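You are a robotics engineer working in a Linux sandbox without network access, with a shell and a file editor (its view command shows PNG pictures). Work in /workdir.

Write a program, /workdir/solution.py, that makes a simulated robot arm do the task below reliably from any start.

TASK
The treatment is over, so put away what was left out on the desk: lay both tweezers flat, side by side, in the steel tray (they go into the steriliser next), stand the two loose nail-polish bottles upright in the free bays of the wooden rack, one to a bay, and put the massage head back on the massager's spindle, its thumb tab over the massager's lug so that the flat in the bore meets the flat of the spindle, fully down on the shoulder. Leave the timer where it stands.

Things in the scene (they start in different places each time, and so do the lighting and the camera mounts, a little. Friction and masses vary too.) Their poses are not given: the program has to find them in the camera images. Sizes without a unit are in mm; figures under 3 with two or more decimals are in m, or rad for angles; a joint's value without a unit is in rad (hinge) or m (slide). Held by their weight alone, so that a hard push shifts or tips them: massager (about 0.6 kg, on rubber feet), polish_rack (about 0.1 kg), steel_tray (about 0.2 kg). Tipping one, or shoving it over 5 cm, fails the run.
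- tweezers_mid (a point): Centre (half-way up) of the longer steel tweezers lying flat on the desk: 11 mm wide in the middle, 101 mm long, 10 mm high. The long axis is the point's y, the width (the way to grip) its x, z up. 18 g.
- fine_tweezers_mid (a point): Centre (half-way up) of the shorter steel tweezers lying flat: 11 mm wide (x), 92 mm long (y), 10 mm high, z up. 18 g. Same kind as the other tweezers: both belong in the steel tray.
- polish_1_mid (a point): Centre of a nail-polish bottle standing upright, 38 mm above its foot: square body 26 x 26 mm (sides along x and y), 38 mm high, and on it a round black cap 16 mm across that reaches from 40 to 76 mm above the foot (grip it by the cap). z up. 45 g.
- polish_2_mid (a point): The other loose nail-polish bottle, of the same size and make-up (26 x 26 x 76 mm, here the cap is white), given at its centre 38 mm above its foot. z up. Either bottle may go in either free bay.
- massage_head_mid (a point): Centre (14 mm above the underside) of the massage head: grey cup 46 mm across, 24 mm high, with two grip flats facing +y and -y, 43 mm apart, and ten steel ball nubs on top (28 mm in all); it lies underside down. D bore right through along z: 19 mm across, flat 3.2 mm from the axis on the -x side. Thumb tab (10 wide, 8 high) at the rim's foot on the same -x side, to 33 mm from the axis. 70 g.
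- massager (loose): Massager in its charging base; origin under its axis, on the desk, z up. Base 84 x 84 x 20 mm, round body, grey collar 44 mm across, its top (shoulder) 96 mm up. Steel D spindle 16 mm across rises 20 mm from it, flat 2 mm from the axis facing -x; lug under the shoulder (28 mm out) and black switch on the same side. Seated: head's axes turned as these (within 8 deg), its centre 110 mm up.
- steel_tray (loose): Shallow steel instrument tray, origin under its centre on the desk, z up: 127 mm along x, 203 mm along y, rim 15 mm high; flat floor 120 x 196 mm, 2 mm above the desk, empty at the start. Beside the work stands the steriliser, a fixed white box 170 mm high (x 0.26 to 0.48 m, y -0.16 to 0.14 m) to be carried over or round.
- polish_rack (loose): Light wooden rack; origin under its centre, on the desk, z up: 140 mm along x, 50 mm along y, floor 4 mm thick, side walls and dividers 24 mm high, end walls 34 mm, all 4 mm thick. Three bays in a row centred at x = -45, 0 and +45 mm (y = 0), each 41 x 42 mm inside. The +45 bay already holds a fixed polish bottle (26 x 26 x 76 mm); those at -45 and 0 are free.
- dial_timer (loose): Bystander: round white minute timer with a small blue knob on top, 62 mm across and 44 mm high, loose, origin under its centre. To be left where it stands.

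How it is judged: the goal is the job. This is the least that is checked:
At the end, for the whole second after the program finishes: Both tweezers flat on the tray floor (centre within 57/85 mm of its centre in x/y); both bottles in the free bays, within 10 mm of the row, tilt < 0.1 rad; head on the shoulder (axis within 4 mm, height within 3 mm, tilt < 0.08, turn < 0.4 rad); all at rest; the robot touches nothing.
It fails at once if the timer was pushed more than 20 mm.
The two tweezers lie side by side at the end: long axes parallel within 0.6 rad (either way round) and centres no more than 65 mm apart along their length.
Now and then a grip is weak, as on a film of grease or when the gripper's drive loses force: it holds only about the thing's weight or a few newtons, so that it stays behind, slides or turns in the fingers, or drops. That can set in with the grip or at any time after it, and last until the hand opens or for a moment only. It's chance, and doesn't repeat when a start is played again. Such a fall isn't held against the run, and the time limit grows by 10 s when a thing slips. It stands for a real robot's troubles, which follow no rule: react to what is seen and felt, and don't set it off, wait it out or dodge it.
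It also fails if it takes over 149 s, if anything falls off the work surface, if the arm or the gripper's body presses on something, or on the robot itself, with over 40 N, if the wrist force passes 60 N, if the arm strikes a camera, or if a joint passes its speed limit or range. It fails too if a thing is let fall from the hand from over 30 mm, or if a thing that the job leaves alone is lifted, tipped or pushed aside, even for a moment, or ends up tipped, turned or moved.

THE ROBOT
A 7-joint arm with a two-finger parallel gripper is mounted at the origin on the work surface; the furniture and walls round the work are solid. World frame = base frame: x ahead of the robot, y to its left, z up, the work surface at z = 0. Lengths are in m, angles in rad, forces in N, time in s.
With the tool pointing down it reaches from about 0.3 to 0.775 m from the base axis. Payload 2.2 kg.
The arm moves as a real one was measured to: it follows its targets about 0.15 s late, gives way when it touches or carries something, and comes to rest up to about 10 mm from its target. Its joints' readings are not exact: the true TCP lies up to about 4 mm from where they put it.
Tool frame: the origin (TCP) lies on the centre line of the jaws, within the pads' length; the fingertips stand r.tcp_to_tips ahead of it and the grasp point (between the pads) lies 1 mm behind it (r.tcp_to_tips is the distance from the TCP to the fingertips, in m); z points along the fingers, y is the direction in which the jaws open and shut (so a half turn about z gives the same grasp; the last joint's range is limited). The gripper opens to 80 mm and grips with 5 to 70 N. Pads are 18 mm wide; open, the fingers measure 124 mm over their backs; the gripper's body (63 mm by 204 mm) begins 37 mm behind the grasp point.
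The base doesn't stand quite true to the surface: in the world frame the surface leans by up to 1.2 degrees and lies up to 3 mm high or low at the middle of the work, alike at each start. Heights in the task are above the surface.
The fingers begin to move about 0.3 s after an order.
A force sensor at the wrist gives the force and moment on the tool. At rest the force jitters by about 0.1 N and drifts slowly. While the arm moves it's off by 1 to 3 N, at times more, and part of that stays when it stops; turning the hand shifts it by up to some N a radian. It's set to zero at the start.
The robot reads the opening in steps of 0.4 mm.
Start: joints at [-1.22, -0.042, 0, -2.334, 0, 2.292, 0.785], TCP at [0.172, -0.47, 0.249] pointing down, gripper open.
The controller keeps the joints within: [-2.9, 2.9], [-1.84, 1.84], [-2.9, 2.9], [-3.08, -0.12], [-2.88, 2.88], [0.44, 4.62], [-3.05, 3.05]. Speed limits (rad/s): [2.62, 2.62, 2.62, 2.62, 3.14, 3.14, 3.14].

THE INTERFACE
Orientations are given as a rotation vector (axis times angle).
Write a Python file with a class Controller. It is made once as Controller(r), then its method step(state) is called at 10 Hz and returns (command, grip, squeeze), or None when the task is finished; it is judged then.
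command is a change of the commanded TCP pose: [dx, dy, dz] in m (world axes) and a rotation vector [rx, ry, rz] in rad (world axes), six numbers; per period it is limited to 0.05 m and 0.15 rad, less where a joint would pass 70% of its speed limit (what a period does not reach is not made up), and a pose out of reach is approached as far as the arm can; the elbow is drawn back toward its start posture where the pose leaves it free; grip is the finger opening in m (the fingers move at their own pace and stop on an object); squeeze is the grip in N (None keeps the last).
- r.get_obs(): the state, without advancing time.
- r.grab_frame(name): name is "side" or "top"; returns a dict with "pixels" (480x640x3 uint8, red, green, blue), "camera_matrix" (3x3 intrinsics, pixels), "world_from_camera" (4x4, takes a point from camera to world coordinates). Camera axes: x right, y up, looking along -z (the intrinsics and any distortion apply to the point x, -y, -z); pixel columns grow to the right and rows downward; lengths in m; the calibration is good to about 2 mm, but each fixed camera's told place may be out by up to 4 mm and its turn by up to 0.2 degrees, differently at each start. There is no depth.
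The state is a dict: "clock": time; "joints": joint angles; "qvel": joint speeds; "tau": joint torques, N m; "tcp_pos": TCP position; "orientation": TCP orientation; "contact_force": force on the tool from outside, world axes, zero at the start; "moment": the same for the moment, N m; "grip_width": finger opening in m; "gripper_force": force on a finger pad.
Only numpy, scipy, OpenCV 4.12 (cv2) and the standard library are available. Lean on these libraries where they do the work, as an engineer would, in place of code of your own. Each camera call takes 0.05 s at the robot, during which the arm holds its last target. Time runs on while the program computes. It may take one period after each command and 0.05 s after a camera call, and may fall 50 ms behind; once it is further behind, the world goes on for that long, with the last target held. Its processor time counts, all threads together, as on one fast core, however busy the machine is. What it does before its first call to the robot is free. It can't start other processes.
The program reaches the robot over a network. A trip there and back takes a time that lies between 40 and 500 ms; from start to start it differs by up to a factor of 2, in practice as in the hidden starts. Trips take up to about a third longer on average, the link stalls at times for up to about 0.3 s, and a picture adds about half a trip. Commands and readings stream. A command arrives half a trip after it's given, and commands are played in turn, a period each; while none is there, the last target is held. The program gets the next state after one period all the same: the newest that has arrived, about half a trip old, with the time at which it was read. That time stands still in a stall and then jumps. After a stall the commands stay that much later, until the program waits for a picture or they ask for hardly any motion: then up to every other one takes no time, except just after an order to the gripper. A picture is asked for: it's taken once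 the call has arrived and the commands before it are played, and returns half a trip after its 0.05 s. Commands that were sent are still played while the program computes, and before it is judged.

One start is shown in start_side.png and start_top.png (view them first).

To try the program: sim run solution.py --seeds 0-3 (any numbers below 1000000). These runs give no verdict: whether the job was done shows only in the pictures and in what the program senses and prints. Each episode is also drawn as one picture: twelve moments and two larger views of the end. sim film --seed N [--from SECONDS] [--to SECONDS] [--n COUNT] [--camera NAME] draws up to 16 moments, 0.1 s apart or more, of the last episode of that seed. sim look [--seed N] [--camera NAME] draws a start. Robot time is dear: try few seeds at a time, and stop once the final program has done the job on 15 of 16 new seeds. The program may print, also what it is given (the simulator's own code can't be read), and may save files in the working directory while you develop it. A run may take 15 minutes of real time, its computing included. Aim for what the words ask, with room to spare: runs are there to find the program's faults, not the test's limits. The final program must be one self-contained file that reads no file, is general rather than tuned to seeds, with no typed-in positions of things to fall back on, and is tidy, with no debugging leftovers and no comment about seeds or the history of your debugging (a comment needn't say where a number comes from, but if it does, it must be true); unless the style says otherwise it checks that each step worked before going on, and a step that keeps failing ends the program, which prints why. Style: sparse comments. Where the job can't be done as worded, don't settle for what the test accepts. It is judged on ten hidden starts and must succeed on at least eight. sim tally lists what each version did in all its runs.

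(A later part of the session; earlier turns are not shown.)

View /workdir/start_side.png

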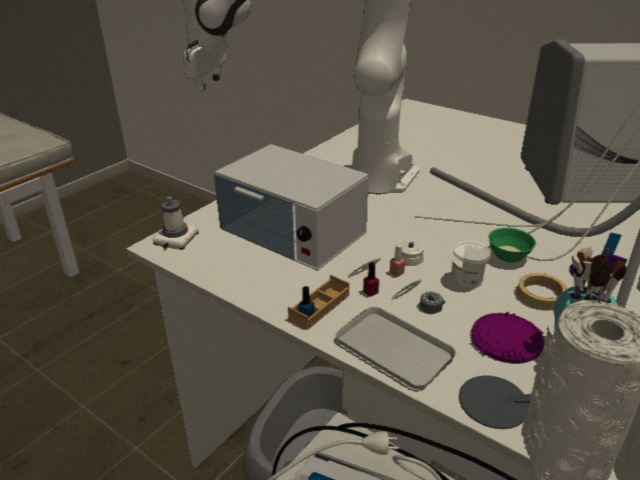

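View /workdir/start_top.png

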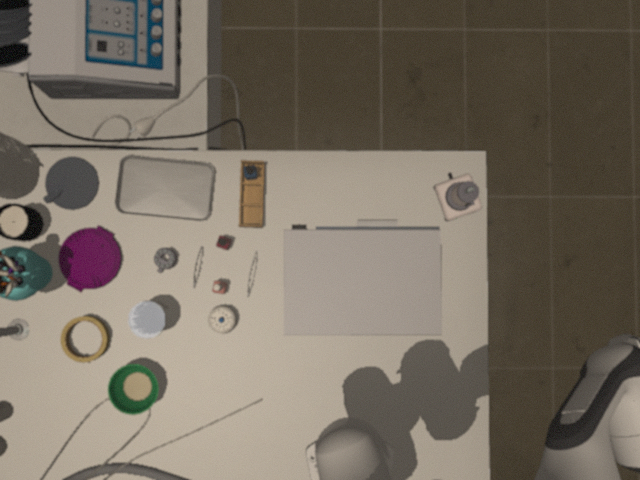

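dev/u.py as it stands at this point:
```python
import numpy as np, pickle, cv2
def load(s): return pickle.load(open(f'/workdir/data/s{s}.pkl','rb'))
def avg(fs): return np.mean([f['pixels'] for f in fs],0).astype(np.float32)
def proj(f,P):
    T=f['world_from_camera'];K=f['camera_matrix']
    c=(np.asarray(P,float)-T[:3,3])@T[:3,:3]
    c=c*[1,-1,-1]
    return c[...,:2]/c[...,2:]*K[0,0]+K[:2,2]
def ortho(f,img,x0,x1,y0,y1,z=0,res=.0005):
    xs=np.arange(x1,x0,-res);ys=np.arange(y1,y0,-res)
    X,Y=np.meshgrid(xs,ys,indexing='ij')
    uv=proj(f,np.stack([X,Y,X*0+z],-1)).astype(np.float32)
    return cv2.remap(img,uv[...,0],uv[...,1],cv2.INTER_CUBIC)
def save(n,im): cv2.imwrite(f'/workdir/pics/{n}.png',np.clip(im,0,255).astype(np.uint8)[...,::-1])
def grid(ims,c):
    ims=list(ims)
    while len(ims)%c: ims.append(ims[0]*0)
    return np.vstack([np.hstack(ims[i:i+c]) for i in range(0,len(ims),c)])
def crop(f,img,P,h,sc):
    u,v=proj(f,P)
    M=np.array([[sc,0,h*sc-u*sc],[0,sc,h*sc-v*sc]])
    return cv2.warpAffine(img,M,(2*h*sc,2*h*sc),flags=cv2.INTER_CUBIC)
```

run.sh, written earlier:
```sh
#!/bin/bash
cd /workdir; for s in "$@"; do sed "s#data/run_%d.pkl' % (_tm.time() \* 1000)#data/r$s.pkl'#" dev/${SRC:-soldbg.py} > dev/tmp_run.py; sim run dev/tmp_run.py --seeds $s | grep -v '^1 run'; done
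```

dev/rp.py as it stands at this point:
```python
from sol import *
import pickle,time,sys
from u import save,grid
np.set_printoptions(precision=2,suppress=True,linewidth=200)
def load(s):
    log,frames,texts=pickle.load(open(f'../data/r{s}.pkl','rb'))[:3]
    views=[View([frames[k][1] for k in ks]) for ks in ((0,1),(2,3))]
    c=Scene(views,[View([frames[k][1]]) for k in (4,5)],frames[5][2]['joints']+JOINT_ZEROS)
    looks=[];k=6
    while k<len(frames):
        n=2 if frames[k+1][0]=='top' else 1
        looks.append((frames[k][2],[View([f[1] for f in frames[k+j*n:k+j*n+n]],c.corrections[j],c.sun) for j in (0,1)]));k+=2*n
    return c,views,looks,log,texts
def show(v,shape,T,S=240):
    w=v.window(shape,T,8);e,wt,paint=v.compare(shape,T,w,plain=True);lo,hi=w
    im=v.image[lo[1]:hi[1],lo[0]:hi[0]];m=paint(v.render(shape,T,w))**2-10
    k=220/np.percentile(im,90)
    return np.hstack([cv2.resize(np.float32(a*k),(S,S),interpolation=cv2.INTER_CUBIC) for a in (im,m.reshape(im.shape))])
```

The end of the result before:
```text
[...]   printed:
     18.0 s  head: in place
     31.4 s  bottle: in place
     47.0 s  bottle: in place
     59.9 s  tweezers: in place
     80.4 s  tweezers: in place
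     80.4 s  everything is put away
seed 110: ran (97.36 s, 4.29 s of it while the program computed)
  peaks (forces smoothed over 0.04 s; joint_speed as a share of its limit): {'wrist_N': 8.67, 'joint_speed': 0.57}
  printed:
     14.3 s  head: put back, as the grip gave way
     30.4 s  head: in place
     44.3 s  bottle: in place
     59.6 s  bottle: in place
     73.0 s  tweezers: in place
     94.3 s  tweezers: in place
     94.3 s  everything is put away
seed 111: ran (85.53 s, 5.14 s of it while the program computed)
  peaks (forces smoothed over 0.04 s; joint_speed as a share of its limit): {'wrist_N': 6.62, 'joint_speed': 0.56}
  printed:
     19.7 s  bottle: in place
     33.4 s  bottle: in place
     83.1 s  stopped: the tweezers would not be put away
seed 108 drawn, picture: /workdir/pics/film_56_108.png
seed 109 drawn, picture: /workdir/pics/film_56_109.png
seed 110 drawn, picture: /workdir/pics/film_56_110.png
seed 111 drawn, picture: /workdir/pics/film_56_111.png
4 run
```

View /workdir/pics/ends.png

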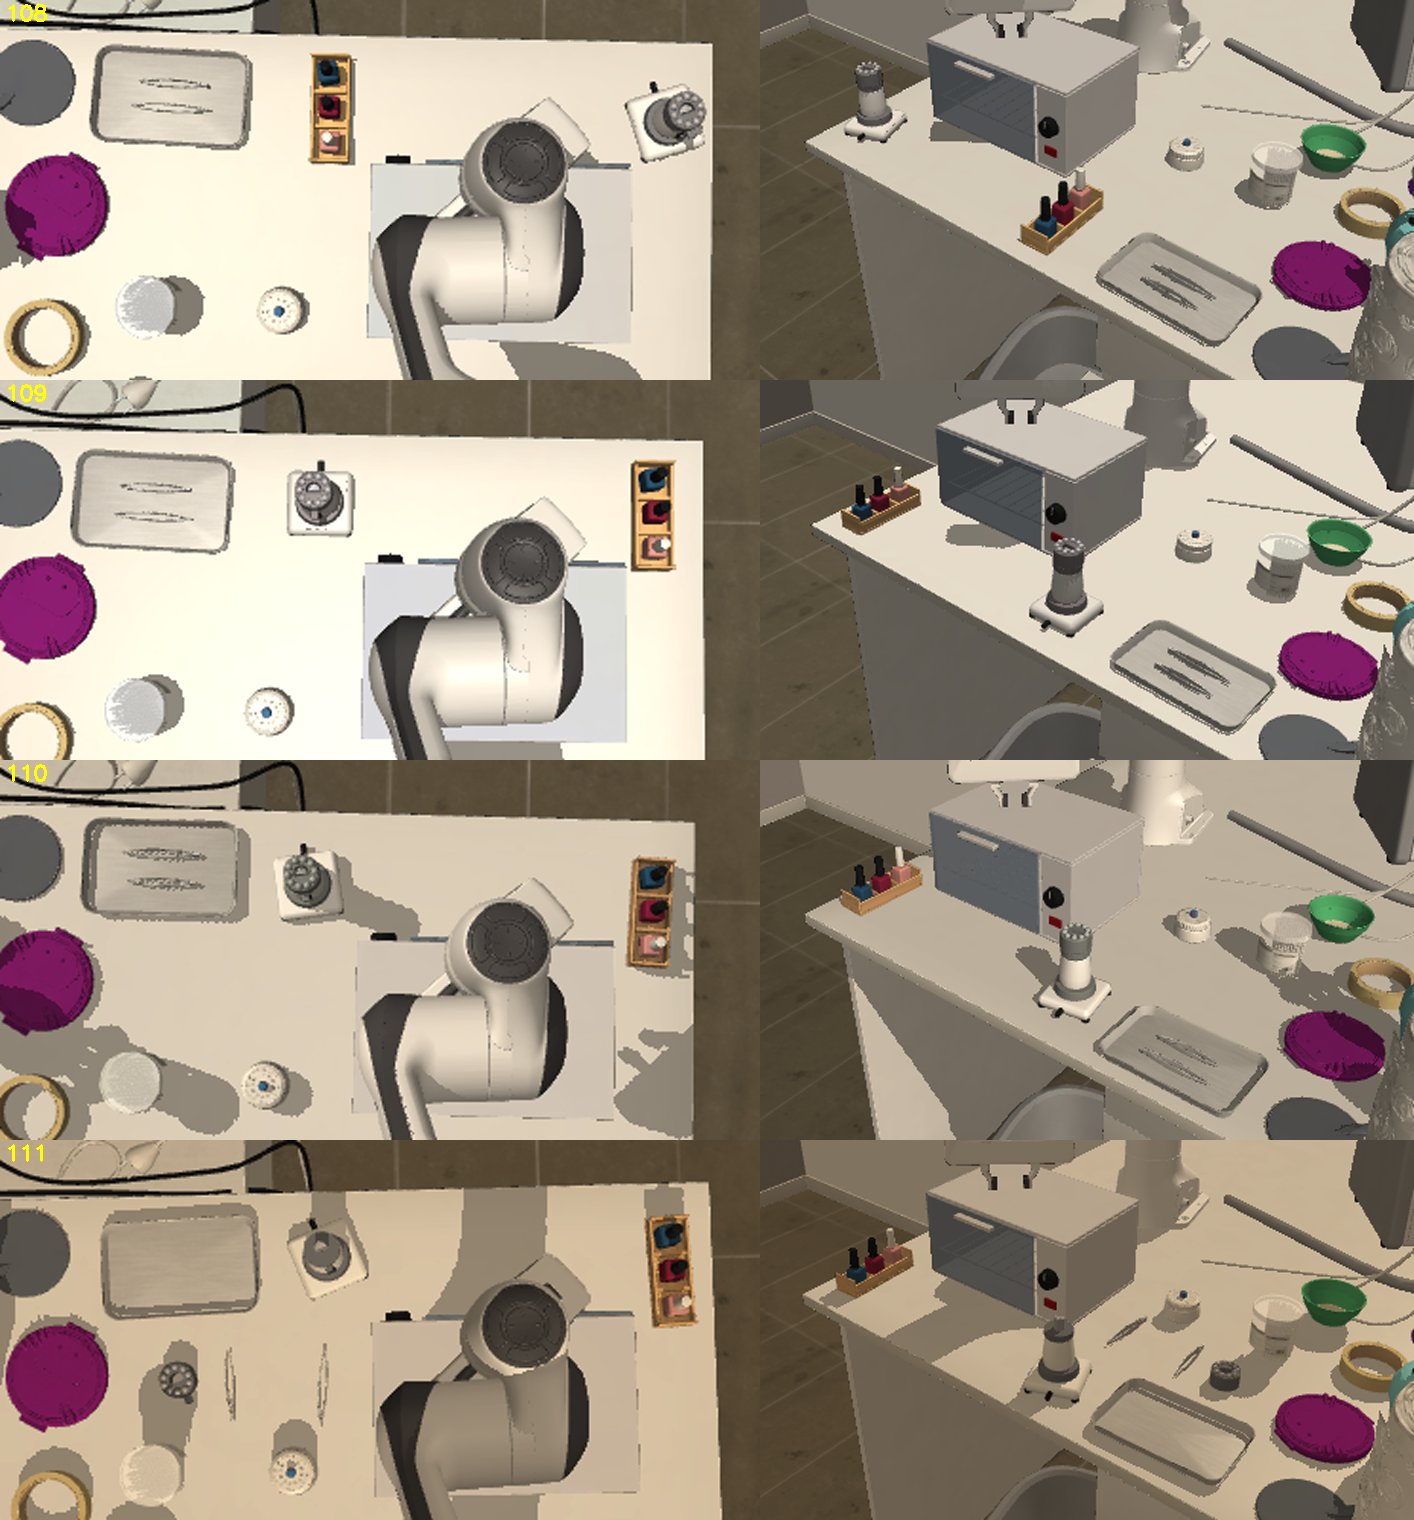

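```bash
cd /workdir/dev && ./run.sh 111
```

View /workdir/pics/film_56_111.png

```text
seed 111: ran (86.33 s, 5.53 s of it while the program computed)
  peaks (forces smoothed over 0.04 s; joint_speed as a share of its limit): {'wrist_N': 7.06, 'joint_speed': 0.56}
  printed:
      tweezers [0.396 0.334] 0.082
      tweezers [0.546 0.49 ] 0.075
      4.7 bottle Move room 0.0138 at [0.453 0.266 0.   ] -0.20 tilt 0.00 cost 1.33 yaw -0.46 pitch 0.00 final True
     11.2  gripped 0.0147 30.0 [-0.0002  0.     -0.0009 -0.0063 -0.0028 -0.0148]
     16.7  put True [ 0.0004  0.0002  0.0001  0.0077 -0.0048  0.0137]
      bay [-0.0001  0.0012  0.004 ] tilt 0.034 z 0.0010 costs [572. 995.] propped 0.43
     19.8 s  bottle: in place
     19.8 bottle Move room 0.0094 at [0.357 0.274 0.   ] 0.19 tilt 0.00 cost 0.56 yaw 1.24 pitch 0.00 final True
     25.1  gripped 0.0147 30.0 [ 0.0005 -0.001  -0.0003 -0.0084 -0.0066  0.0046]
     30.6  put True [ 0.0005  0.0001  0.0003  0.0092 -0.0051  0.0137]
      bay [-0.0443  0.0009  0.004 ] tilt 0.054 z 0.0030 costs [ 384. 1077.] propped 0.54
     33.6 s  bottle: in place
     33.6 tweezers Push room 0.0108 at [0.397 0.333 0.   ] -1.44 tilt 0.00
      tweezers [0.405 0.289] 0.083
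     42.3 tweezers Push room 0.0233 at [0.403 0.289 0.   ] -1.44 tilt 0.00
      tweezers [0.396 0.331] 0.082
     50.7 tweezers Push room 0.0101 at [0.396 0.332 0.   ] -1.46 tilt 0.00
      tweezers [0.399 0.286] 0.070
     59.2 tweezers Push room 0.0215 at [0.401 0.287 0.   ] -1.50 tilt 0.00
      tweezers [0.399 0.331] 0.077
     67.4 tweezers Push room 0.0099 at [0.398 0.331 0.   ] -1.51 tilt 0.00
      tweezers [0.399 0.286] 0.076
     75.7 tweezers Push room 0.0199 at [0.4   0.285 0.   ] -1.54 tilt 0.00
      tweezers [0.399 0.328] 0.079
     83.9 tweezers Push room 0.0105 at [0.399 0.329 0.   ] -1.54 tilt 0.00
     83.9 s  stopped: the tweezers would not be put away
seed 111 drawn, picture: /workdir/pics/film_57_111.png
```

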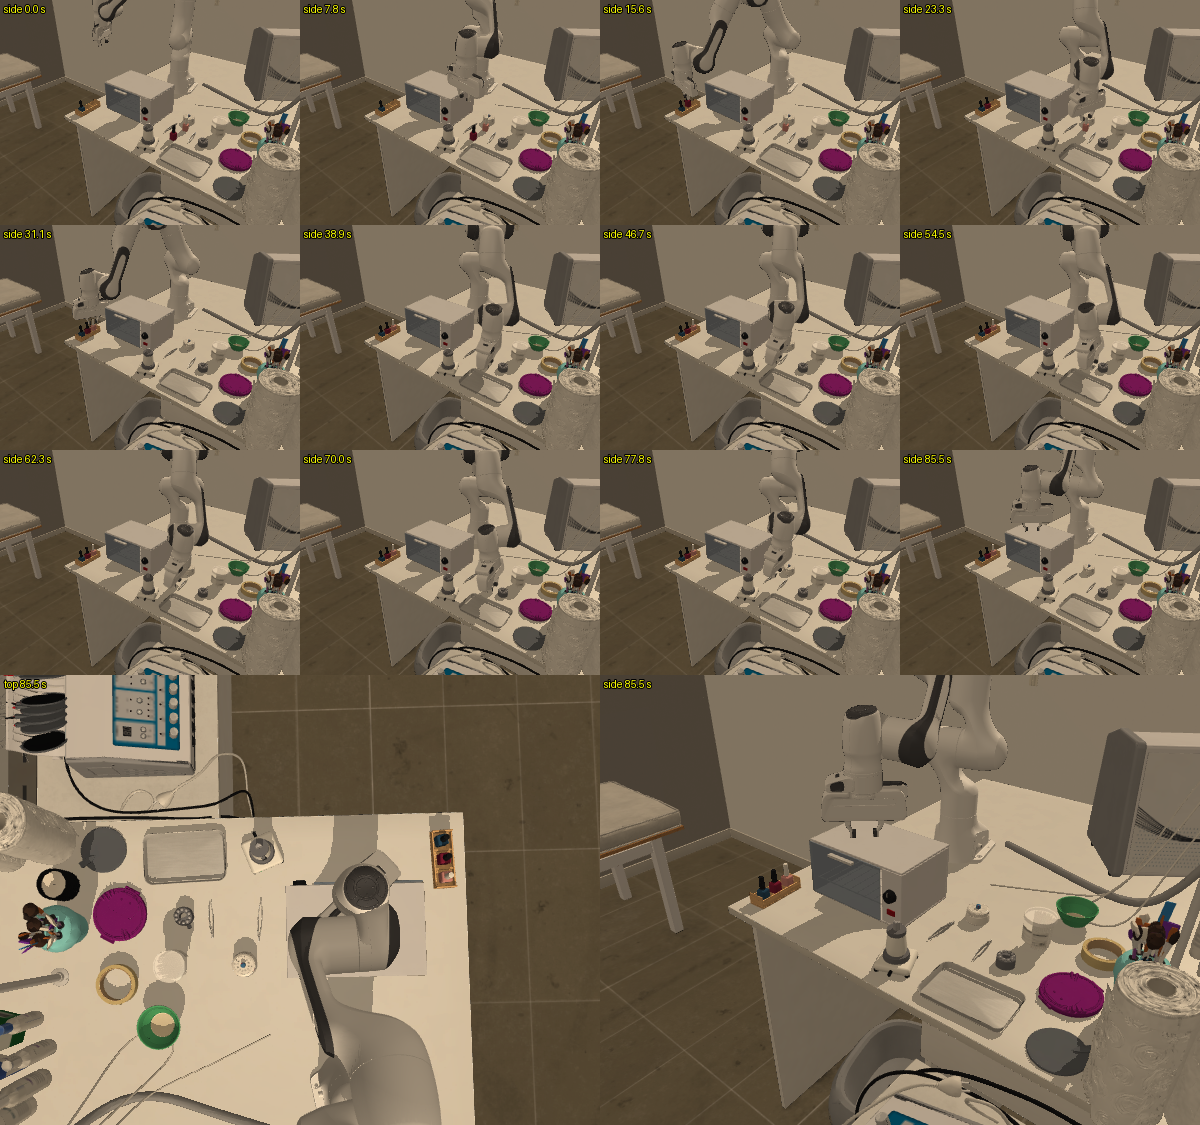

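```bash
cd /workdir/dev && cat > t17.py <<'E'
from rp import *
c,views,looks,log,texts=load(111)
for o in c.fixtures+c.loose: print(o.kind,o.pose[:3,3].round(3).tolist(),round(yaw_of(o.pose),2))
top=views[0]
lines=top.plan(.008, top.ridges(7)).clip(0, .25)
T,s=sweep(lines,TRAY_STAMPS,ON_DESK);print(T[:2,3],yaw_of(T),s)
im=top.image.copy()*1.3
for o in c.fixtures[2:]+c.loose: cv2.polylines(im,[top.outline(SHAPES[o.kind],o.pose)],True,(0,255,0),1)
save('b',np.vstack([cv2.resize(im[130:360,60:520],None,fx=2.5,fy=2.5),cv2.resize(np.dstack([lines[::-1,::-1]*1000]*3),(1150,602))]))
E
OMP_NUM_THREADS=1 python3 t17.py; ls ../data | head -50; cat t9.py | head -40
```

View /workdir/pics/b.png

```text
  tweezers [0.4  0.33] 0.082
  tweezers [0.55 0.49] 0.075
steriliser [0.0, 0.0, 0.0] 0.0
clutter [0.0, 0.0, 0.0] 0.0
rack [0.527, -0.242, 0.0] 0.05
massager [0.556, 0.198, 0.0] 0.39
tray [0.538, -0.121, 0.0] -0.0
timer [0.283, 0.248, 0.0] 0.0
head [0.326, 0.244, 0.0] -0.97
bottle [0.453, 0.266, 0.0] -0.2
bottle [0.357, 0.274, 0.0] 0.19
tweezers [0.397, 0.333, 0.0] -1.44
tweezers [0.546, 0.49, 0.0] -1.57
[ 0.54 -0.12] 0.0 34.69777
e2_2.pkl
e2_3.pkl
e2_5.pkl
e2_6.pkl
e2_9.pkl
exp1.pkl
exp3.pkl
r0.pkl
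r1.pkl
r111.pkl
r16.pkl
r17.pkl
r2.pkl
r3.pkl
r5.pkl
r6.pkl
r7.pkl
r8.pkl
r903.pkl
r904.pkl
s0.pkl
s1.pkl
s10.pkl
s11.pkl
s12.pkl
s13.pkl
s14.pkl
s15.pkl
s16.pkl
s17.pkl
s18.pkl
s19.pkl
s2.pkl
s3.pkl
s4.pkl
s5.pkl
s6.pkl
s7.pkl
s8.pkl
s9.pkl
from rp import *
from u import ortho
out=[]
for s in (17,0):
    c,views,looks,log,texts=load(s);top,side=views
    xs=np.arange(.72,.12,-.0007);ys=np.arange(.8,.15,-.0007);X,Y=np.meshgrid(xs,ys,indexing='ij');uv=top.project(np.stack([X,Y,X*0],-1)).astype(np.float32)
    im=cv2.remap(top.image*1.3,uv[...,0],uv[...,1],cv2.INTER_CUBIC)
    for v in np.arange(.15,.81,.05):
        j=int((.8-v)/.0007);im[::6,j:j+1]=255,0,0;cv2.putText(im,'%.2f'%v,(j,12),0,.4,(255,255,0));i=int((.72-v)/.0007)
        if i>=0: im[i:i+1,::6]=255,0,0;cv2.putText(im,'%.2f'%v,(0,i),0,.4,(255,0,0))
    out.append(im)
    best=[]
    for h in (55,60,65,70,75,80):
      for r in (31,34,37):
        J=Shape((disc(r-3),0,h-8,0,0),(disc(r),h-8,h,1,1),shadow=True);T=fit(views,J,pose(.29,.415),(0,1),10);best.append((J,T,h,r))
    m=misfits(views,[b[:2] for b in best]);print([(best[k][2:],best[k][1][:2,3]*1e3) for k in np.argsort(m)[:3]])
save('b',np.hstack(out))
```

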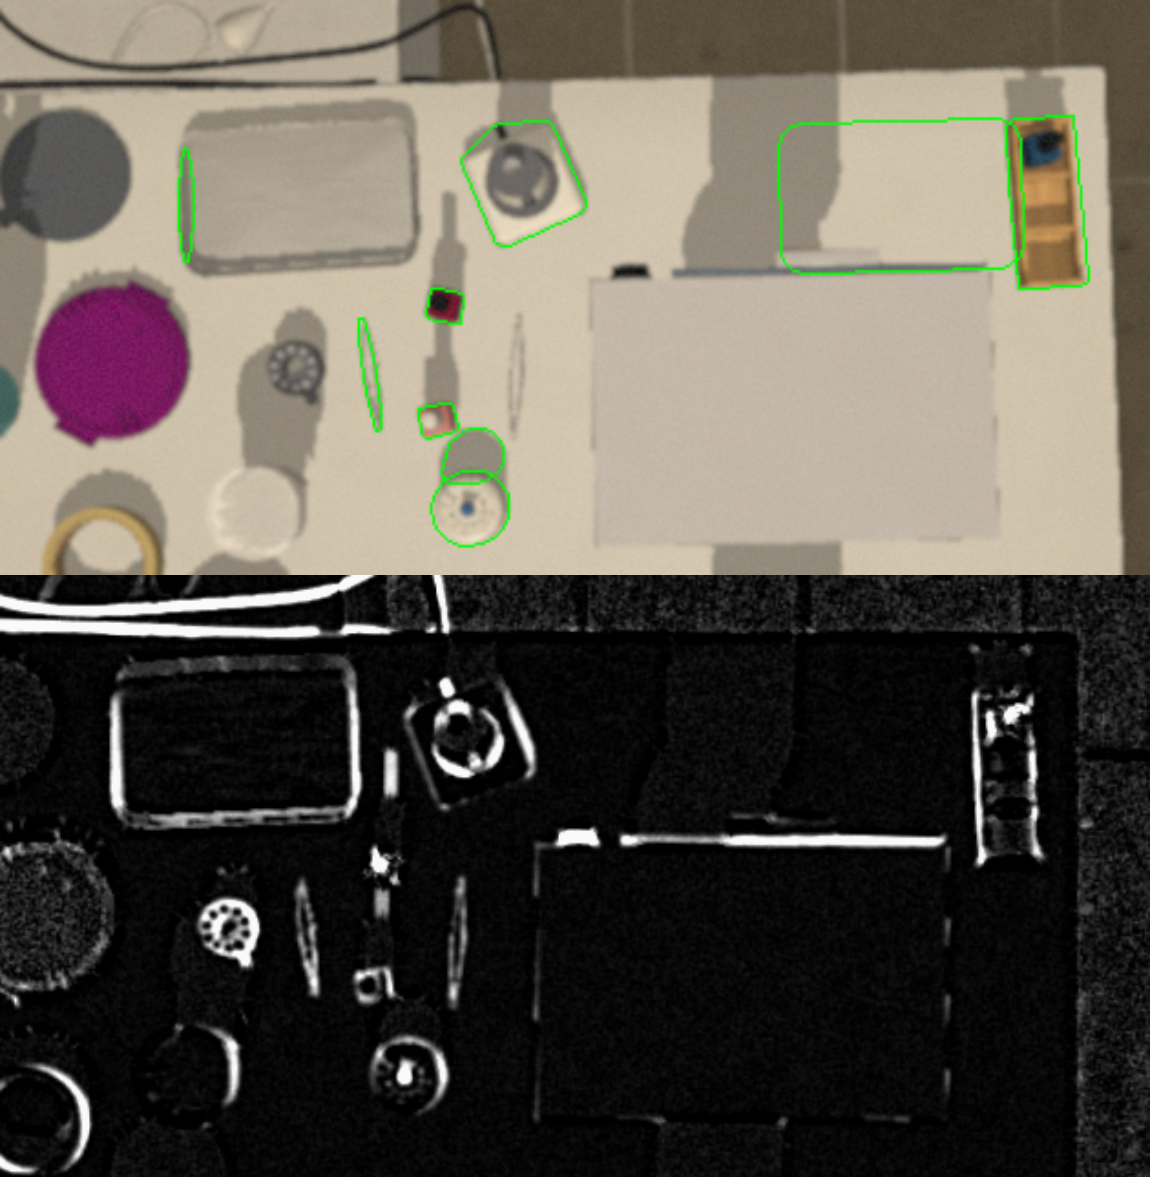

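```bash
cd /workdir/dev && cat > col.py <<'E'
import pickle as _pk, time as _tm
class _R:
    def __init__(s, r): s.r = r; s.frames = []
    def get_obs(s): return s.r.get_obs()
    def grab_frame(s, n):
        f = s.r.grab_frame(n); s.frames.append((n, f, s.r.get_obs())); return f
_B = Controller
class Controller(_B):
    def __init__(s, r): super().__init__(_R(r))
    def work(s):
        s.look(2)
        yield from s.arm.move(LOOKOUT)
        yield from s.arm.wait(.4)
        s.look()
        _pk.dump(([], s.r.frames, []), open('/workdir/data/run_%d.pkl' % (_tm.time() * 1000), 'wb'))
E
cat sol.py col.py > solcol.py; time SRC=solcol.py ./run.sh $(seq 20 59) | grep -c ran; ls ../data/r[2-5][0-9].pkl | wc -l
```

```text
40
40

real	8m36.761s
user	0m1.215s
sys	0m0.296s
```

```bash
cd /workdir/dev && cat > t18.py <<'E'
from rp import *
import sol,io,contextlib
sol.DEBUG=lambda t:None
from multiprocessing import Pool
def one(s):
    log,frames,texts=pickle.load(open(f'../data/r{s}.pkl','rb'))[:3]
    views=[View([frames[k][1] for k in ks]) for ks in ((0,1),(2,3))]
    t=time.time()
    try: c=Scene(views,[View([frames[k][1]]) for k in (4,5)],frames[5][2]['joints']+JOINT_ZEROS)
    except Exception as e: return f'{s} FAIL {e!r}',views[0].image[135:345,90:500]
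    t=time.time()-t
    top=views[0];im=cv2.resize(top.image*200/np.percentile(top.image,90),None,fx=2,fy=2)
    for o in c.fixtures[2:]+c.loose:
        cv2.polylines(im,[top.outline(SHAPES[o.kind],o.pose)*2],True,(0,255,0),1)
        if o.kind in('head','massager','rack'):
            a,b=np.int32(top.project(apply(o.pose,[[0,0,.004],[-.05,0,.004]]))*2);cv2.line(im,tuple(map(int,a)),tuple(map(int,b)),(255,0,0),1)
    im=cv2.resize(im[270:690,180:1000],None,fx=.5,fy=.5,interpolation=cv2.INTER_AREA) if 0 else im[270:690,180:1000]
    im=np.ascontiguousarray(im);cv2.putText(im,str(s),(400,30),0,1,(255,0,0),2)
    cor=np.concatenate([difference(C,np.eye(4))*1e3 for C in c.corrections]).round(0).astype(int)
    return f'{s:3} {t:.1f} '+' '.join(f'{o.kind[:2]}({o.pose[0,3]*1e3:.0f},{o.pose[1,3]*1e3:.0f},{yaw_of(o.pose):.2f})' for o in c.fixtures[2:]+c.loose)+f' {cor}',im
if __name__=='__main__':
    S=[int(a) for a in sys.argv[1:]] or [0,1,2,3,5,6,7,8,16,17,111,*range(20,60)]
    R=Pool(4).map(one,S)
    for t,_ in R: print(t)
    pickle.dump(dict(zip(S,[i for _,i in R])),open('ov.pkl','wb'))
E
nproc; OMP_NUM_THREADS=1 python3 t18.py
```

```text
4
  0 1.3 ra(556,211,-0.10) ma(542,-231,0.20) tr(557,396,-0.12) ti(284,255,0.00) he(350,273,0.10) bo(406,392,0.14) bo(444,276,-0.31) tw(391,328,1.39) tw(379,212,-1.42) [ 0 -2  0 -1  0  1 -2  0  0  0  1 -1]
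  1 1.2 ra(546,205,0.01) ma(542,-243,-0.07) tr(556,423,0.11) ti(286,273,0.00) he(353,271,0.47) bo(411,391,-0.26) bo(450,271,0.12) tw(401,210,-1.46) tw(389,327,1.42) [ 2  1  1  2 -2  0  0 -1 -1 -1  0  0]
  2 1.5 ra(553,209,-0.06) ma(529,-235,-0.35) tr(550,397,-0.10) ti(285,258,0.00) he(397,390,-0.17) bo(356,274,-0.25) bo(453,270,0.05) tw(395,329,-1.62) tw(393,209,-1.38) [ 0 -2 -1 -1 -1  1  0  2  1  4 -1 -1]
  3 1.1 ra(542,204,0.02) ma(552,-244,-0.26) tr(545,393,0.02) ti(282,263,0.00) he(407,390,0.40) bo(447,269,-0.40) bo(364,268,0.17) tw(394,332,1.49) tw(393,211,1.39) [-2  0 -1  0  1 -1 -1 -1  0 -1  1  3]
  5 1.2 ra(518,-228,-0.06) ma(541,204,-0.37) tr(561,416,-0.05) ti(283,270,0.00) he(452,267,0.18) bo(396,393,0.33) bo(354,276,0.05) tw(392,333,-1.61) tw(402,213,-1.54) [ 0  1  1  0  0  1  0 -1 -1  0 -1 -1]
  6 1.1 ra(550,-244,0.07) ma(560,207,-0.13) tr(556,399,-0.03) ti(285,274,0.00) he(447,266,0.25) bo(402,392,-0.33) bo(351,267,-0.04) tw(384,335,-1.52) tw(402,214,1.39) [-1  0  0  0  1 -1 -1  1  0  1  2  1]
  7 1.2 ra(547,212,-0.04) ma(557,-236,0.26) tr(558,422,-0.07) ti(283,257,0.00) he(447,271,-0.44) bo(405,392,0.13) bo(352,273,-0.45) tw(399,332,1.47) tw(391,211,-1.37) [ 0  1  0  0  1  0  0 -1  0 -1  0  1]
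  8 1.1 ra(520,-237,-0.05) ma(558,204,-0.10) tr(552,425,0.07) ti(282,257,0.00) he(351,270,-0.48) bo(403,392,0.11) bo(442,269,-0.28) tw(394,332,-1.41) tw(383,213,1.47) [-1  0  0  1  0 -1  1 -2  0 -3 -1  2]
 16 1.1 ra(552,198,0.04) ma(517,-233,0.29) tr(556,401,-0.04) ti(282,274,0.00) he(354,271,-0.34) bo(443,272,0.21) bo(405,387,0.17) tw(384,329,-1.39) tw(397,214,-1.50) [-2  1 -1  1  1  0  1  0  0  0 -1  0]
 17 1.4 ra(552,-245,0.03) ma(544,203,0.10) tr(562,390,-0.03) ti(286,265,0.00) he(356,271,0.45) bo(410,389,0.10) bo(451,268,-0.05) tw(395,324,1.44) tw(403,213,-1.53) [ 0  2 -1  2 -1  0  0 -2  1 -2  0  0]
111 1.3 ra(527,-242,0.05) ma(556,198,0.39) tr(538,-121,-0.00) ti(283,248,0.00) he(326,244,-0.97) bo(453,266,-0.20) bo(357,274,0.19) tw(397,333,-1.44) tw(546,490,-1.57) [-2  0  0  0  1  1  1  0  0  0 -2 -1]
 20 1.2 ra(551,-238,-0.04) ma(548,201,0.39) tr(552,412,0.00) ti(284,266,0.00) he(448,270,0.34) bo(397,388,-0.44) bo(357,270,0.34) tw(381,208,-1.50) tw(418,429,-0.35) [-3  0  0  0  1 -1  2  0  0  0 -2  1]
 21 1.4 ra(563,-233,0.04) ma(553,214,-0.30) tr(561,410,-0.10) ti(285,258,0.00) he(399,395,-0.22) bo(445,275,-0.02) bo(359,270,0.22) tw(384,337,1.46) tw(385,213,-1.59) [ 0 -1 -2 -1 -2  0 -1 -2  2 -1  1  0]
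 22 1.1 ra(519,-236,-0.09) ma(551,213,0.27) tr(554,394,0.03) ti(287,268,0.00) he(446,275,0.15) bo(406,392,0.21) bo(353,266,-0.32) tw(382,330,-1.60) tw(388,208,-1.62) [-2  1  0  1  1  1  0 -2  0 -1  0 -1]
 23 1.5 ra(554,211,-0.03) ma(551,-238,-0.21) tr(560,410,-0.10) ti(285,252,0.00) he(410,396,0.45) bo(439,273,0.10) bo(360,271,0.05) tw(393,330,1.37) tw(580,134,-0.30) [-2  0 -1  0  0  2  0 -1  1 -1 -1 -3]
 24 1.4 ra(551,207,-0.01) ma(551,-233,2.03) tr(551,401,0.00) ti(286,251,0.00) he(403,395,-0.41) bo(354,272,0.03) bo(450,273,-0.13) tw(387,328,-1.49) tw(381,212,1.38) [ 2  2  0  1 -2 -1  2 -1  0 -1 -2  1]
 25 1.3 ra(540,201,0.09) ma(521,-241,0.22) tr(547,384,-0.03) ti(280,247,0.00) he(402,388,0.01) bo(349,271,-0.06) bo(448,271,0.14) tw(397,327,-1.62) tw(392,207,-1.54) [ 0  2  1  1  1  0 -2  0 -1  0  2  0]
 26 1.3 ra(543,-242,-0.03) ma(557,206,-0.26) tr(555,394,0.05) ti(285,272,0.00) he(401,391,0.43) bo(442,273,0.15) bo(364,274,-0.36) tw(399,328,-1.55) tw(393,208,1.48) [ 1  3  0  1 -1  1  0  1  1  1  0 -1]
 27 1.3 ra(557,210,-0.06) ma(529,-231,-0.23) tr(557,396,-0.04) ti(285,250,0.00) he(447,265,0.28) bo(393,389,0.36) bo(362,264,0.31) tw(385,333,-1.51) tw(399,208,-1.47) [ 0 -2  0  0  1 -1 -1  1  0  0  4  1]
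 28 1.4 ra(541,204,0.07) ma(542,-232,0.36) tr(562,420,-0.11) ti(284,273,0.00) he(355,267,-0.39) bo(449,269,0.38) bo(412,396,-0.36) tw(391,331,1.44) tw(381,214,1.45) [ 3  0  0  1 -1  0 -1  1  0  1  1  0]
 29 1.1 ra(542,199,0.03) ma(516,-240,-0.08) tr(544,405,-0.05) ti(283,273,0.00) he(352,270,0.26) bo(398,390,-0.18) bo(453,272,0.22) tw(389,324,-1.39) tw(397,211,-1.43) [ 1  0  1  1  0 -1  0  1 -1  1  0  1]
 30 1.3 ra(535,-235,0.03) ma(556,211,-0.29) tr(549,405,0.03) ti(283,248,0.00) he(358,265,-0.07) bo(400,389,-0.11) bo(440,275,0.04) tw(391,211,1.46) tw(398,332,-1.54) [-1  2  1  2  2  0  1  0 -1 -1 -1  0]
 31 1.4 ra(553,200,0.10) ma(561,-236,2.10) tr(564,387,-0.01) ti(285,264,0.00) he(358,272,0.15) bo(453,271,0.17) bo(408,395,-0.15) tw(387,324,-1.41) tw(383,210,1.49) [-2 -4  0  0 -3  1 -1 -2  0 -3  0  1]
 32 1.0 ra(557,-237,0.01) ma(554,213,0.14) tr(548,409,-0.04) ti(285,263,0.00) he(363,266,0.31) bo(401,391,-0.27) bo(454,268,-0.39) tw(382,325,-1.53) tw(401,211,-1.60) [ 4  0  0  0 -2  0  0  0  0  0  0  0]
 33 1.1 ra(552,204,-0.08) ma(525,-236,0.04) tr(554,408,-0.06) ti(284,267,0.00) he(349,276,0.43) bo(408,395,-0.17) bo(444,267,-0.18) tw(388,208,-1.44) tw(380,330,-1.62) [ 0  0 -2  0 -1  0  0  0  1  0  1 -1]
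 34 1.1 ra(541,-229,0.04) ma(550,210,0.32) tr(546,420,0.03) ti(284,258,0.00) he(354,273,-0.19) bo(396,393,0.08) bo(450,265,0.12) tw(382,330,1.41) tw(383,214,-1.40) [-2  3  0  1  3  0 -2 -1  0 -2  2  1]
 35 1.4 ra(557,-232,-0.06) ma(543,199,0.33) tr(552,404,0.11) ti(282,267,0.00) he(398,394,0.34) bo(443,276,0.24) bo(351,270,-0.27) tw(392,332,1.39) tw(390,207,-1.49) [-2  0 -1  2 -1 -1 -1  0  0  0  2  1]
 36 1.1 ra(553,206,-0.01) ma(527,-242,0.31) tr(548,400,-0.02) ti(282,271,0.00) he(443,269,0.07) bo(396,391,-0.10) bo(357,264,-0.31) tw(390,328,1.45) tw(403,208,-1.39) [-3  1  0  3  0  0  0 -1  0 -2  1  0]
 37 1.2 ra(547,205,0.05) ma(525,-243,-0.34) tr(559,412,0.05) ti(283,256,0.00) he(398,390,0.25) bo(437,267,0.30) bo(359,269,-0.03) tw(396,325,-1.57) tw(382,212,1.48) [-1 -3 -1  0 -1  0  1  0  0  0 -2  1]
 38 1.2 ra(538,-238,-0.08) ma(560,198,0.00) tr(555,394,0.03) ti(283,262,0.00) he(402,395,-0.36) bo(359,272,-0.03) bo(449,271,-0.30) tw(390,328,-1.57) tw(395,210,-1.61) [ 1 -1  0 -1 -1  0 -1 -1  0 -1  2  0]
 39 1.3 ra(563,-236,0.04) ma(552,209,-0.22) tr(555,406,-0.05) ti(281,262,0.00) he(402,393,0.29) bo(451,273,-0.26) bo(353,268,-0.25) tw(402,334,-1.55) tw(383,208,-1.43) [ 0  0  1 -1  2  0  1  0 -1 -1 -1  0]
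 40 1.4 ra(546,-233,-0.08) ma(554,211,-0.13) tr(559,412,-0.11) ti(283,253,0.00) he(401,391,-0.11) bo(445,268,0.11) bo(355,271,-0.14) tw(398,335,1.45) tw(380,207,1.44) [-2  3  1  2  3  0 -2  0 -1 -1  1  1]
 41 1.2 ra(533,-235,0.08) ma(557,204,0.09) tr(564,416,0.08) ti(282,263,0.00) he(398,396,0.41) bo(357,274,-0.24) bo(444,275,0.26) tw(380,334,-1.40) tw(390,211,1.49) [-1  1 -1  2 -1  0  0 -2  0 -4  0  1]
 42 1.3 ra(542,212,0.09) ma(521,-238,0.23) tr(560,402,0.04) ti(284,251,0.00) he(354,276,0.27) bo(407,394,-0.06) bo(440,269,-0.28) tw(380,334,-1.46) tw(399,210,-1.54) [-2 -1 -1  0  0  1  0 -1  0  0  0 -1]
 43 1.2 ra(552,202,0.09) ma(537,-237,-0.18) tr(557,388,0.08) ti(281,256,0.00) he(439,267,0.51) bo(363,272,-0.30) bo(402,390,-0.46) tw(384,210,-1.57) tw(401,335,-1.64) [ 0  0 -1  0  0 -2 -1 -1  1 -1  2  4]
 44 1.4 ra(543,211,-0.01) ma(549,-234,-0.13) tr(547,395,0.11) ti(283,274,0.00) he(409,389,-0.28) bo(442,275,0.14) bo(362,265,0.22) tw(402,331,-1.45) tw(403,211,1.44) [-1 -3  0  0  0 -1  1  0  0  0 -1  1]
 45 1.3 ra(535,-235,0.08) ma(550,209,0.08) tr(556,406,0.07) ti(284,274,0.00) he(446,270,0.20) bo(397,394,-0.37) bo(350,273,0.20) tw(398,331,-1.45) tw(390,213,1.41) [-2 -2  0 -1  1  1  0  0  0  0  0 -2]
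 46 1.4 ra(560,201,0.01) ma(542,-232,0.22) tr(563,389,0.03) ti(286,247,0.00) he(446,271,0.14) bo(408,393,-0.38) bo(362,265,0.15) tw(381,330,1.48) tw(380,213,1.40) [ 0  0  2 -1  3  0 -1  0 -1  0  1  0]
 47 1.1 ra(560,203,0.07) ma(541,-242,0.29) tr(559,415,-0.10) ti(286,271,0.00) he(454,276,0.24) bo(349,270,0.23) bo(408,392,0.00) tw(397,335,1.50) tw(400,211,-1.52) [ 1 -1 -1 -1 -1 -1 -1  0  1  0  2  0]
 48 1.2 ra(553,-242,-0.08) ma(553,210,0.02) tr(552,408,0.04) ti(286,273,0.00) he(361,273,-0.12) bo(448,274,-0.22) bo(401,396,-0.00) tw(395,334,1.38) tw(391,208,-1.49) [-2 -1  0  0  1  0  1  0  0  0 -1  0]
 49 1.2 ra(554,199,0.03) ma(540,-242,0.41) tr(553,408,0.03) ti(286,261,0.00) he(448,275,0.33) bo(400,387,0.30) bo(355,266,-0.36) tw(383,334,1.38) tw(396,214,-1.42) [-1 -1 -1  0  0  0  0  1  0  2  0  0]
 50 1.3 ra(544,207,-0.02) ma(535,-240,0.05) tr(559,417,0.11) ti(285,246,0.00) he(403,395,-0.26) bo(440,268,0.20) bo(353,273,0.05) tw(400,324,-1.59) tw(381,207,-1.53) [-2  4 -1  1  1  1 -2  0  0  0  1 -1]
 51 1.3 ra(538,-238,0.06) ma(557,201,0.19) tr(564,396,-0.07) ti(286,246,0.00) he(445,265,-0.36) bo(359,266,0.04) bo(402,392,0.10) tw(390,335,-1.47) tw(396,210,1.46) [ 1  2  0  0  0  0  0 -1  0  0  1 -1]
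 52 1.2 ra(551,212,0.00) ma(527,-231,-0.37) tr(557,407,-0.12) ti(283,265,0.00) he(362,270,0.07) bo(440,272,0.11) bo(400,396,-0.13) tw(605,121,0.14) tw(568,496,1.45) [-2 -1  1  0  1  0 -1  1 -1  0  1  2]
 53 1.1 ra(565,-231,-0.03) ma(542,208,0.16) tr(544,414,0.11) ti(286,246,0.00) he(401,388,0.39) bo(449,270,0.40) bo(349,265,0.07) tw(396,326,-1.62) tw(394,209,-1.41) [-2  0  0  0  1 -1  0 -2  0 -3  1  2]
 54 1.2 ra(561,-232,0.05) ma(541,204,-0.29) tr(548,404,0.02) ti(281,247,0.00) he(448,275,-0.19) bo(394,386,-0.17) bo(361,265,0.15) tw(401,326,-1.49) tw(383,212,-1.44) [-3 -4 -1  0  0  0 -1 -1  0 -1  2  1]
 55 1.2 ra(518,-238,0.03) ma(550,209,0.36) tr(562,419,-0.07) ti(285,253,0.00) he(448,272,-0.20) bo(356,264,-0.13) bo(409,390,-0.10) tw(391,336,-1.53) tw(388,207,-1.59) [ 0  2  0  2  0  0 -1 -1  0  0  1  0]
 56 1.2 ra(551,203,0.02) ma(544,-240,-0.11) tr(560,386,0.05) ti(283,263,0.00) he(451,269,0.10) bo(357,269,0.29) bo(410,395,0.05) tw(385,328,1.50) tw(380,213,1.50) [-3  0 -1  0  1  0  0  0  1  0  0  0]
 57 1.3 ra(531,-241,-0.00) ma(549,200,0.19) tr(559,403,-0.04) ti(286,263,0.00) he(450,267,0.04) bo(361,275,0.32) bo(409,387,0.37) tw(387,331,-1.63) tw(401,211,1.40) [ 0  0  1 -1  0  0  1 -2  0 -1 -1  0]
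 58 1.2 ra(543,-229,-0.04) ma(557,201,-0.29) tr(551,420,-0.07) ti(286,267,0.00) he(402,390,-0.32) bo(349,273,-0.39) bo(452,266,-0.24) tw(401,330,-1.38) tw(389,208,-1.55) [-1  0  0  0  1  0  1  2  0  2  0  0]
 59 1.1 ra(520,-231,0.05) ma(543,200,0.39) tr(556,418,-0.03) ti(286,250,0.00) he(350,276,0.13) bo(440,264,0.37) bo(412,395,-0.39) tw(381,329,1.47) tw(390,213,1.47) [-3  1  0  1  2  0 -1  0  0 -1  1  1]
```

```bash
cd /workdir/dev && cat > ovs.py <<'E'
import pickle,sys
from u import save,grid
d=pickle.load(open('ov.pkl','rb'));save('b',grid([d[int(a)] for a in sys.argv[1:]],2))
E
python3 ovs.py 20 23 24 31 52 43
```

View /workdir/pics/b.png

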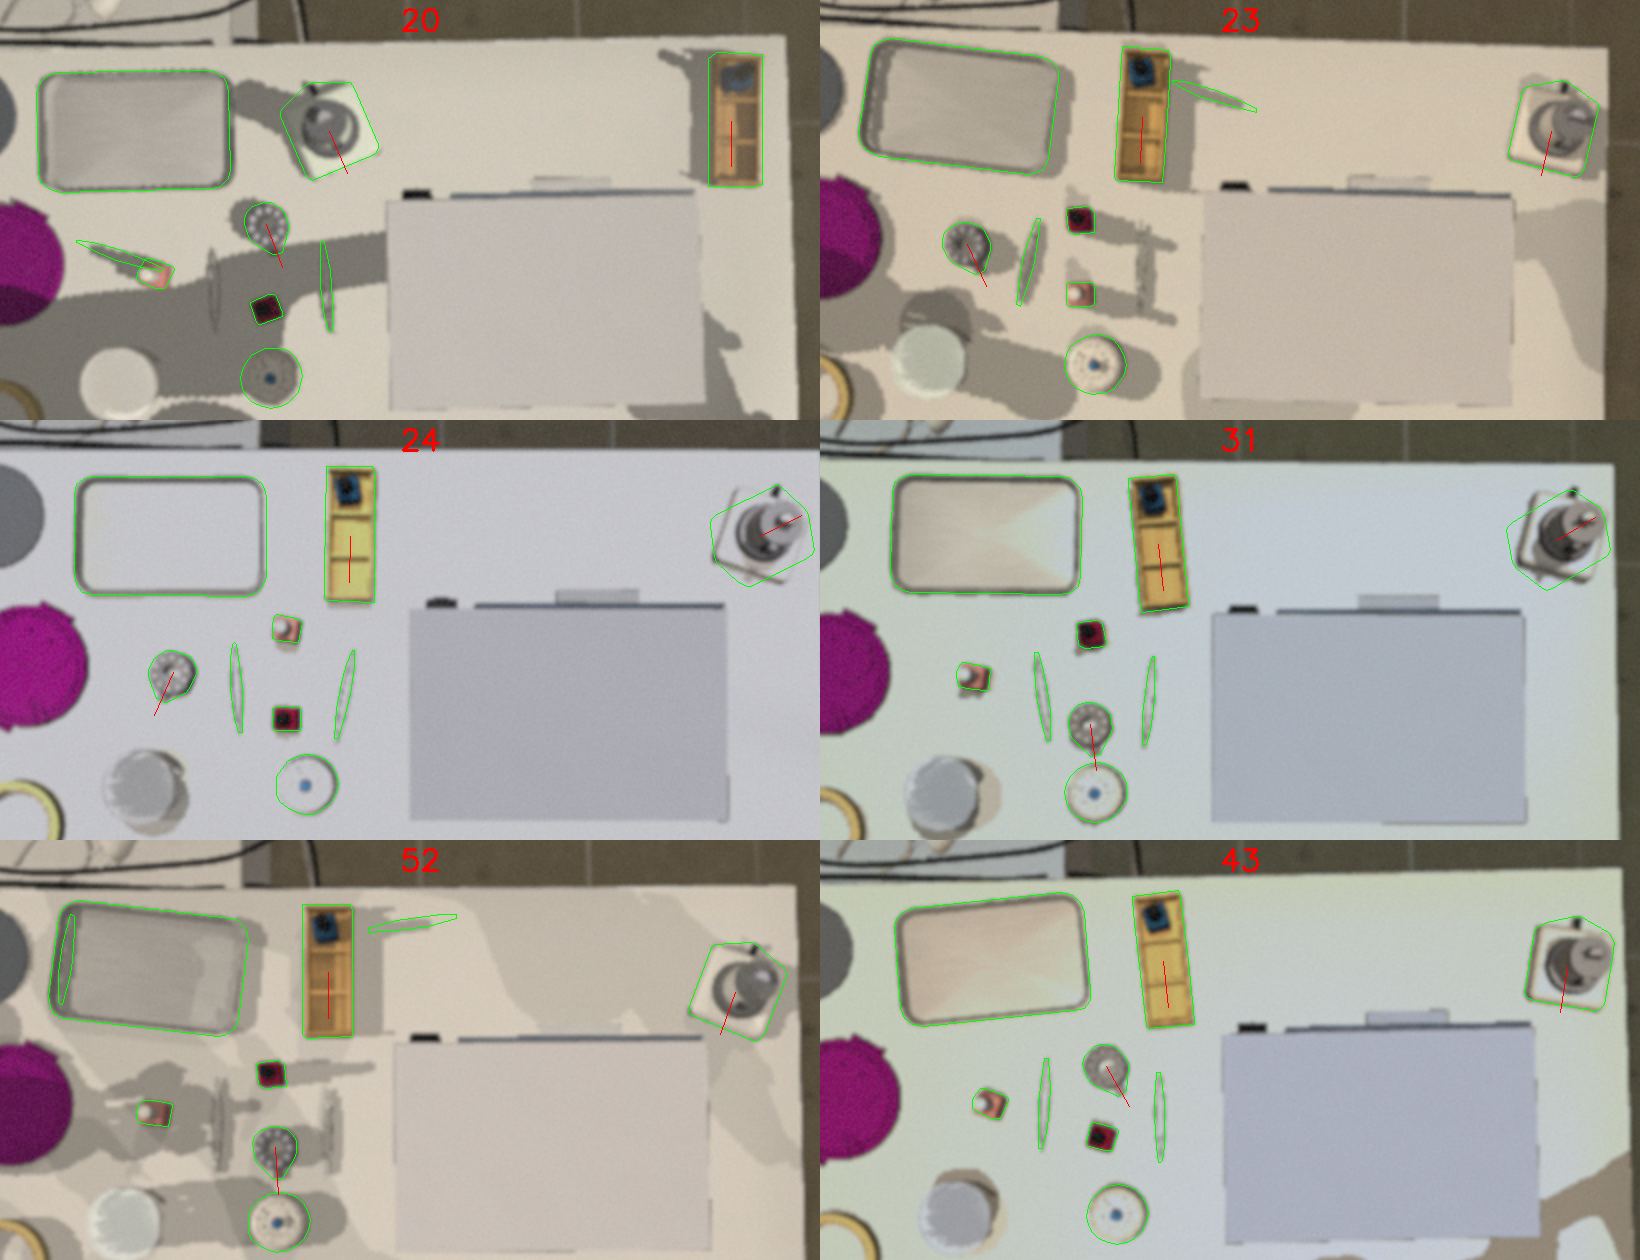

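```bash
cd /workdir/dev && cat > t19.py <<'E'
from rp import *
import sol
sol.DEBUG=lambda t:None
from multiprocessing import Pool
def one(s):
    c,views,*_=load(s);return s,c
if __name__=='__main__':
    S=[0,1,2,3,5,6,7,8,16,17,111,*range(20,60)]
    D=dict(Pool(4).map(one,S));pickle.dump(D,open('sc.pkl','wb'))
E
OMP_NUM_THREADS=1 python3 t19.py; cat > t20.py <<'E'
from rp import *
D=pickle.load(open('sc.pkl','rb'));ims=[]
for s in (20,23,52,111,24,33):
    c=D[s];top,side=c.first_views
    L=[np.log(v.plan(0).mean(2)+8) for v in (top,side)]
    d=L[0]-L[1];d-=cv2.medianBlur(np.uint8((d*100+128).clip(0,255)),31)/100-1.28
    cr=lambda a:cv2.resize(np.float32(a[60:260,330:560][::-1,::-1]),None,fx=1.75,fy=1.75,interpolation=cv2.INTER_CUBIC)
    ims.append(np.hstack([cr(np.exp(L[0])*1.2),cr(np.exp(L[1])*1.2),cr(128+d*250)]))
save('b',np.dstack([np.vstack(ims)]*3))
E
python3 t20.py
```

View /workdir/pics/b.png

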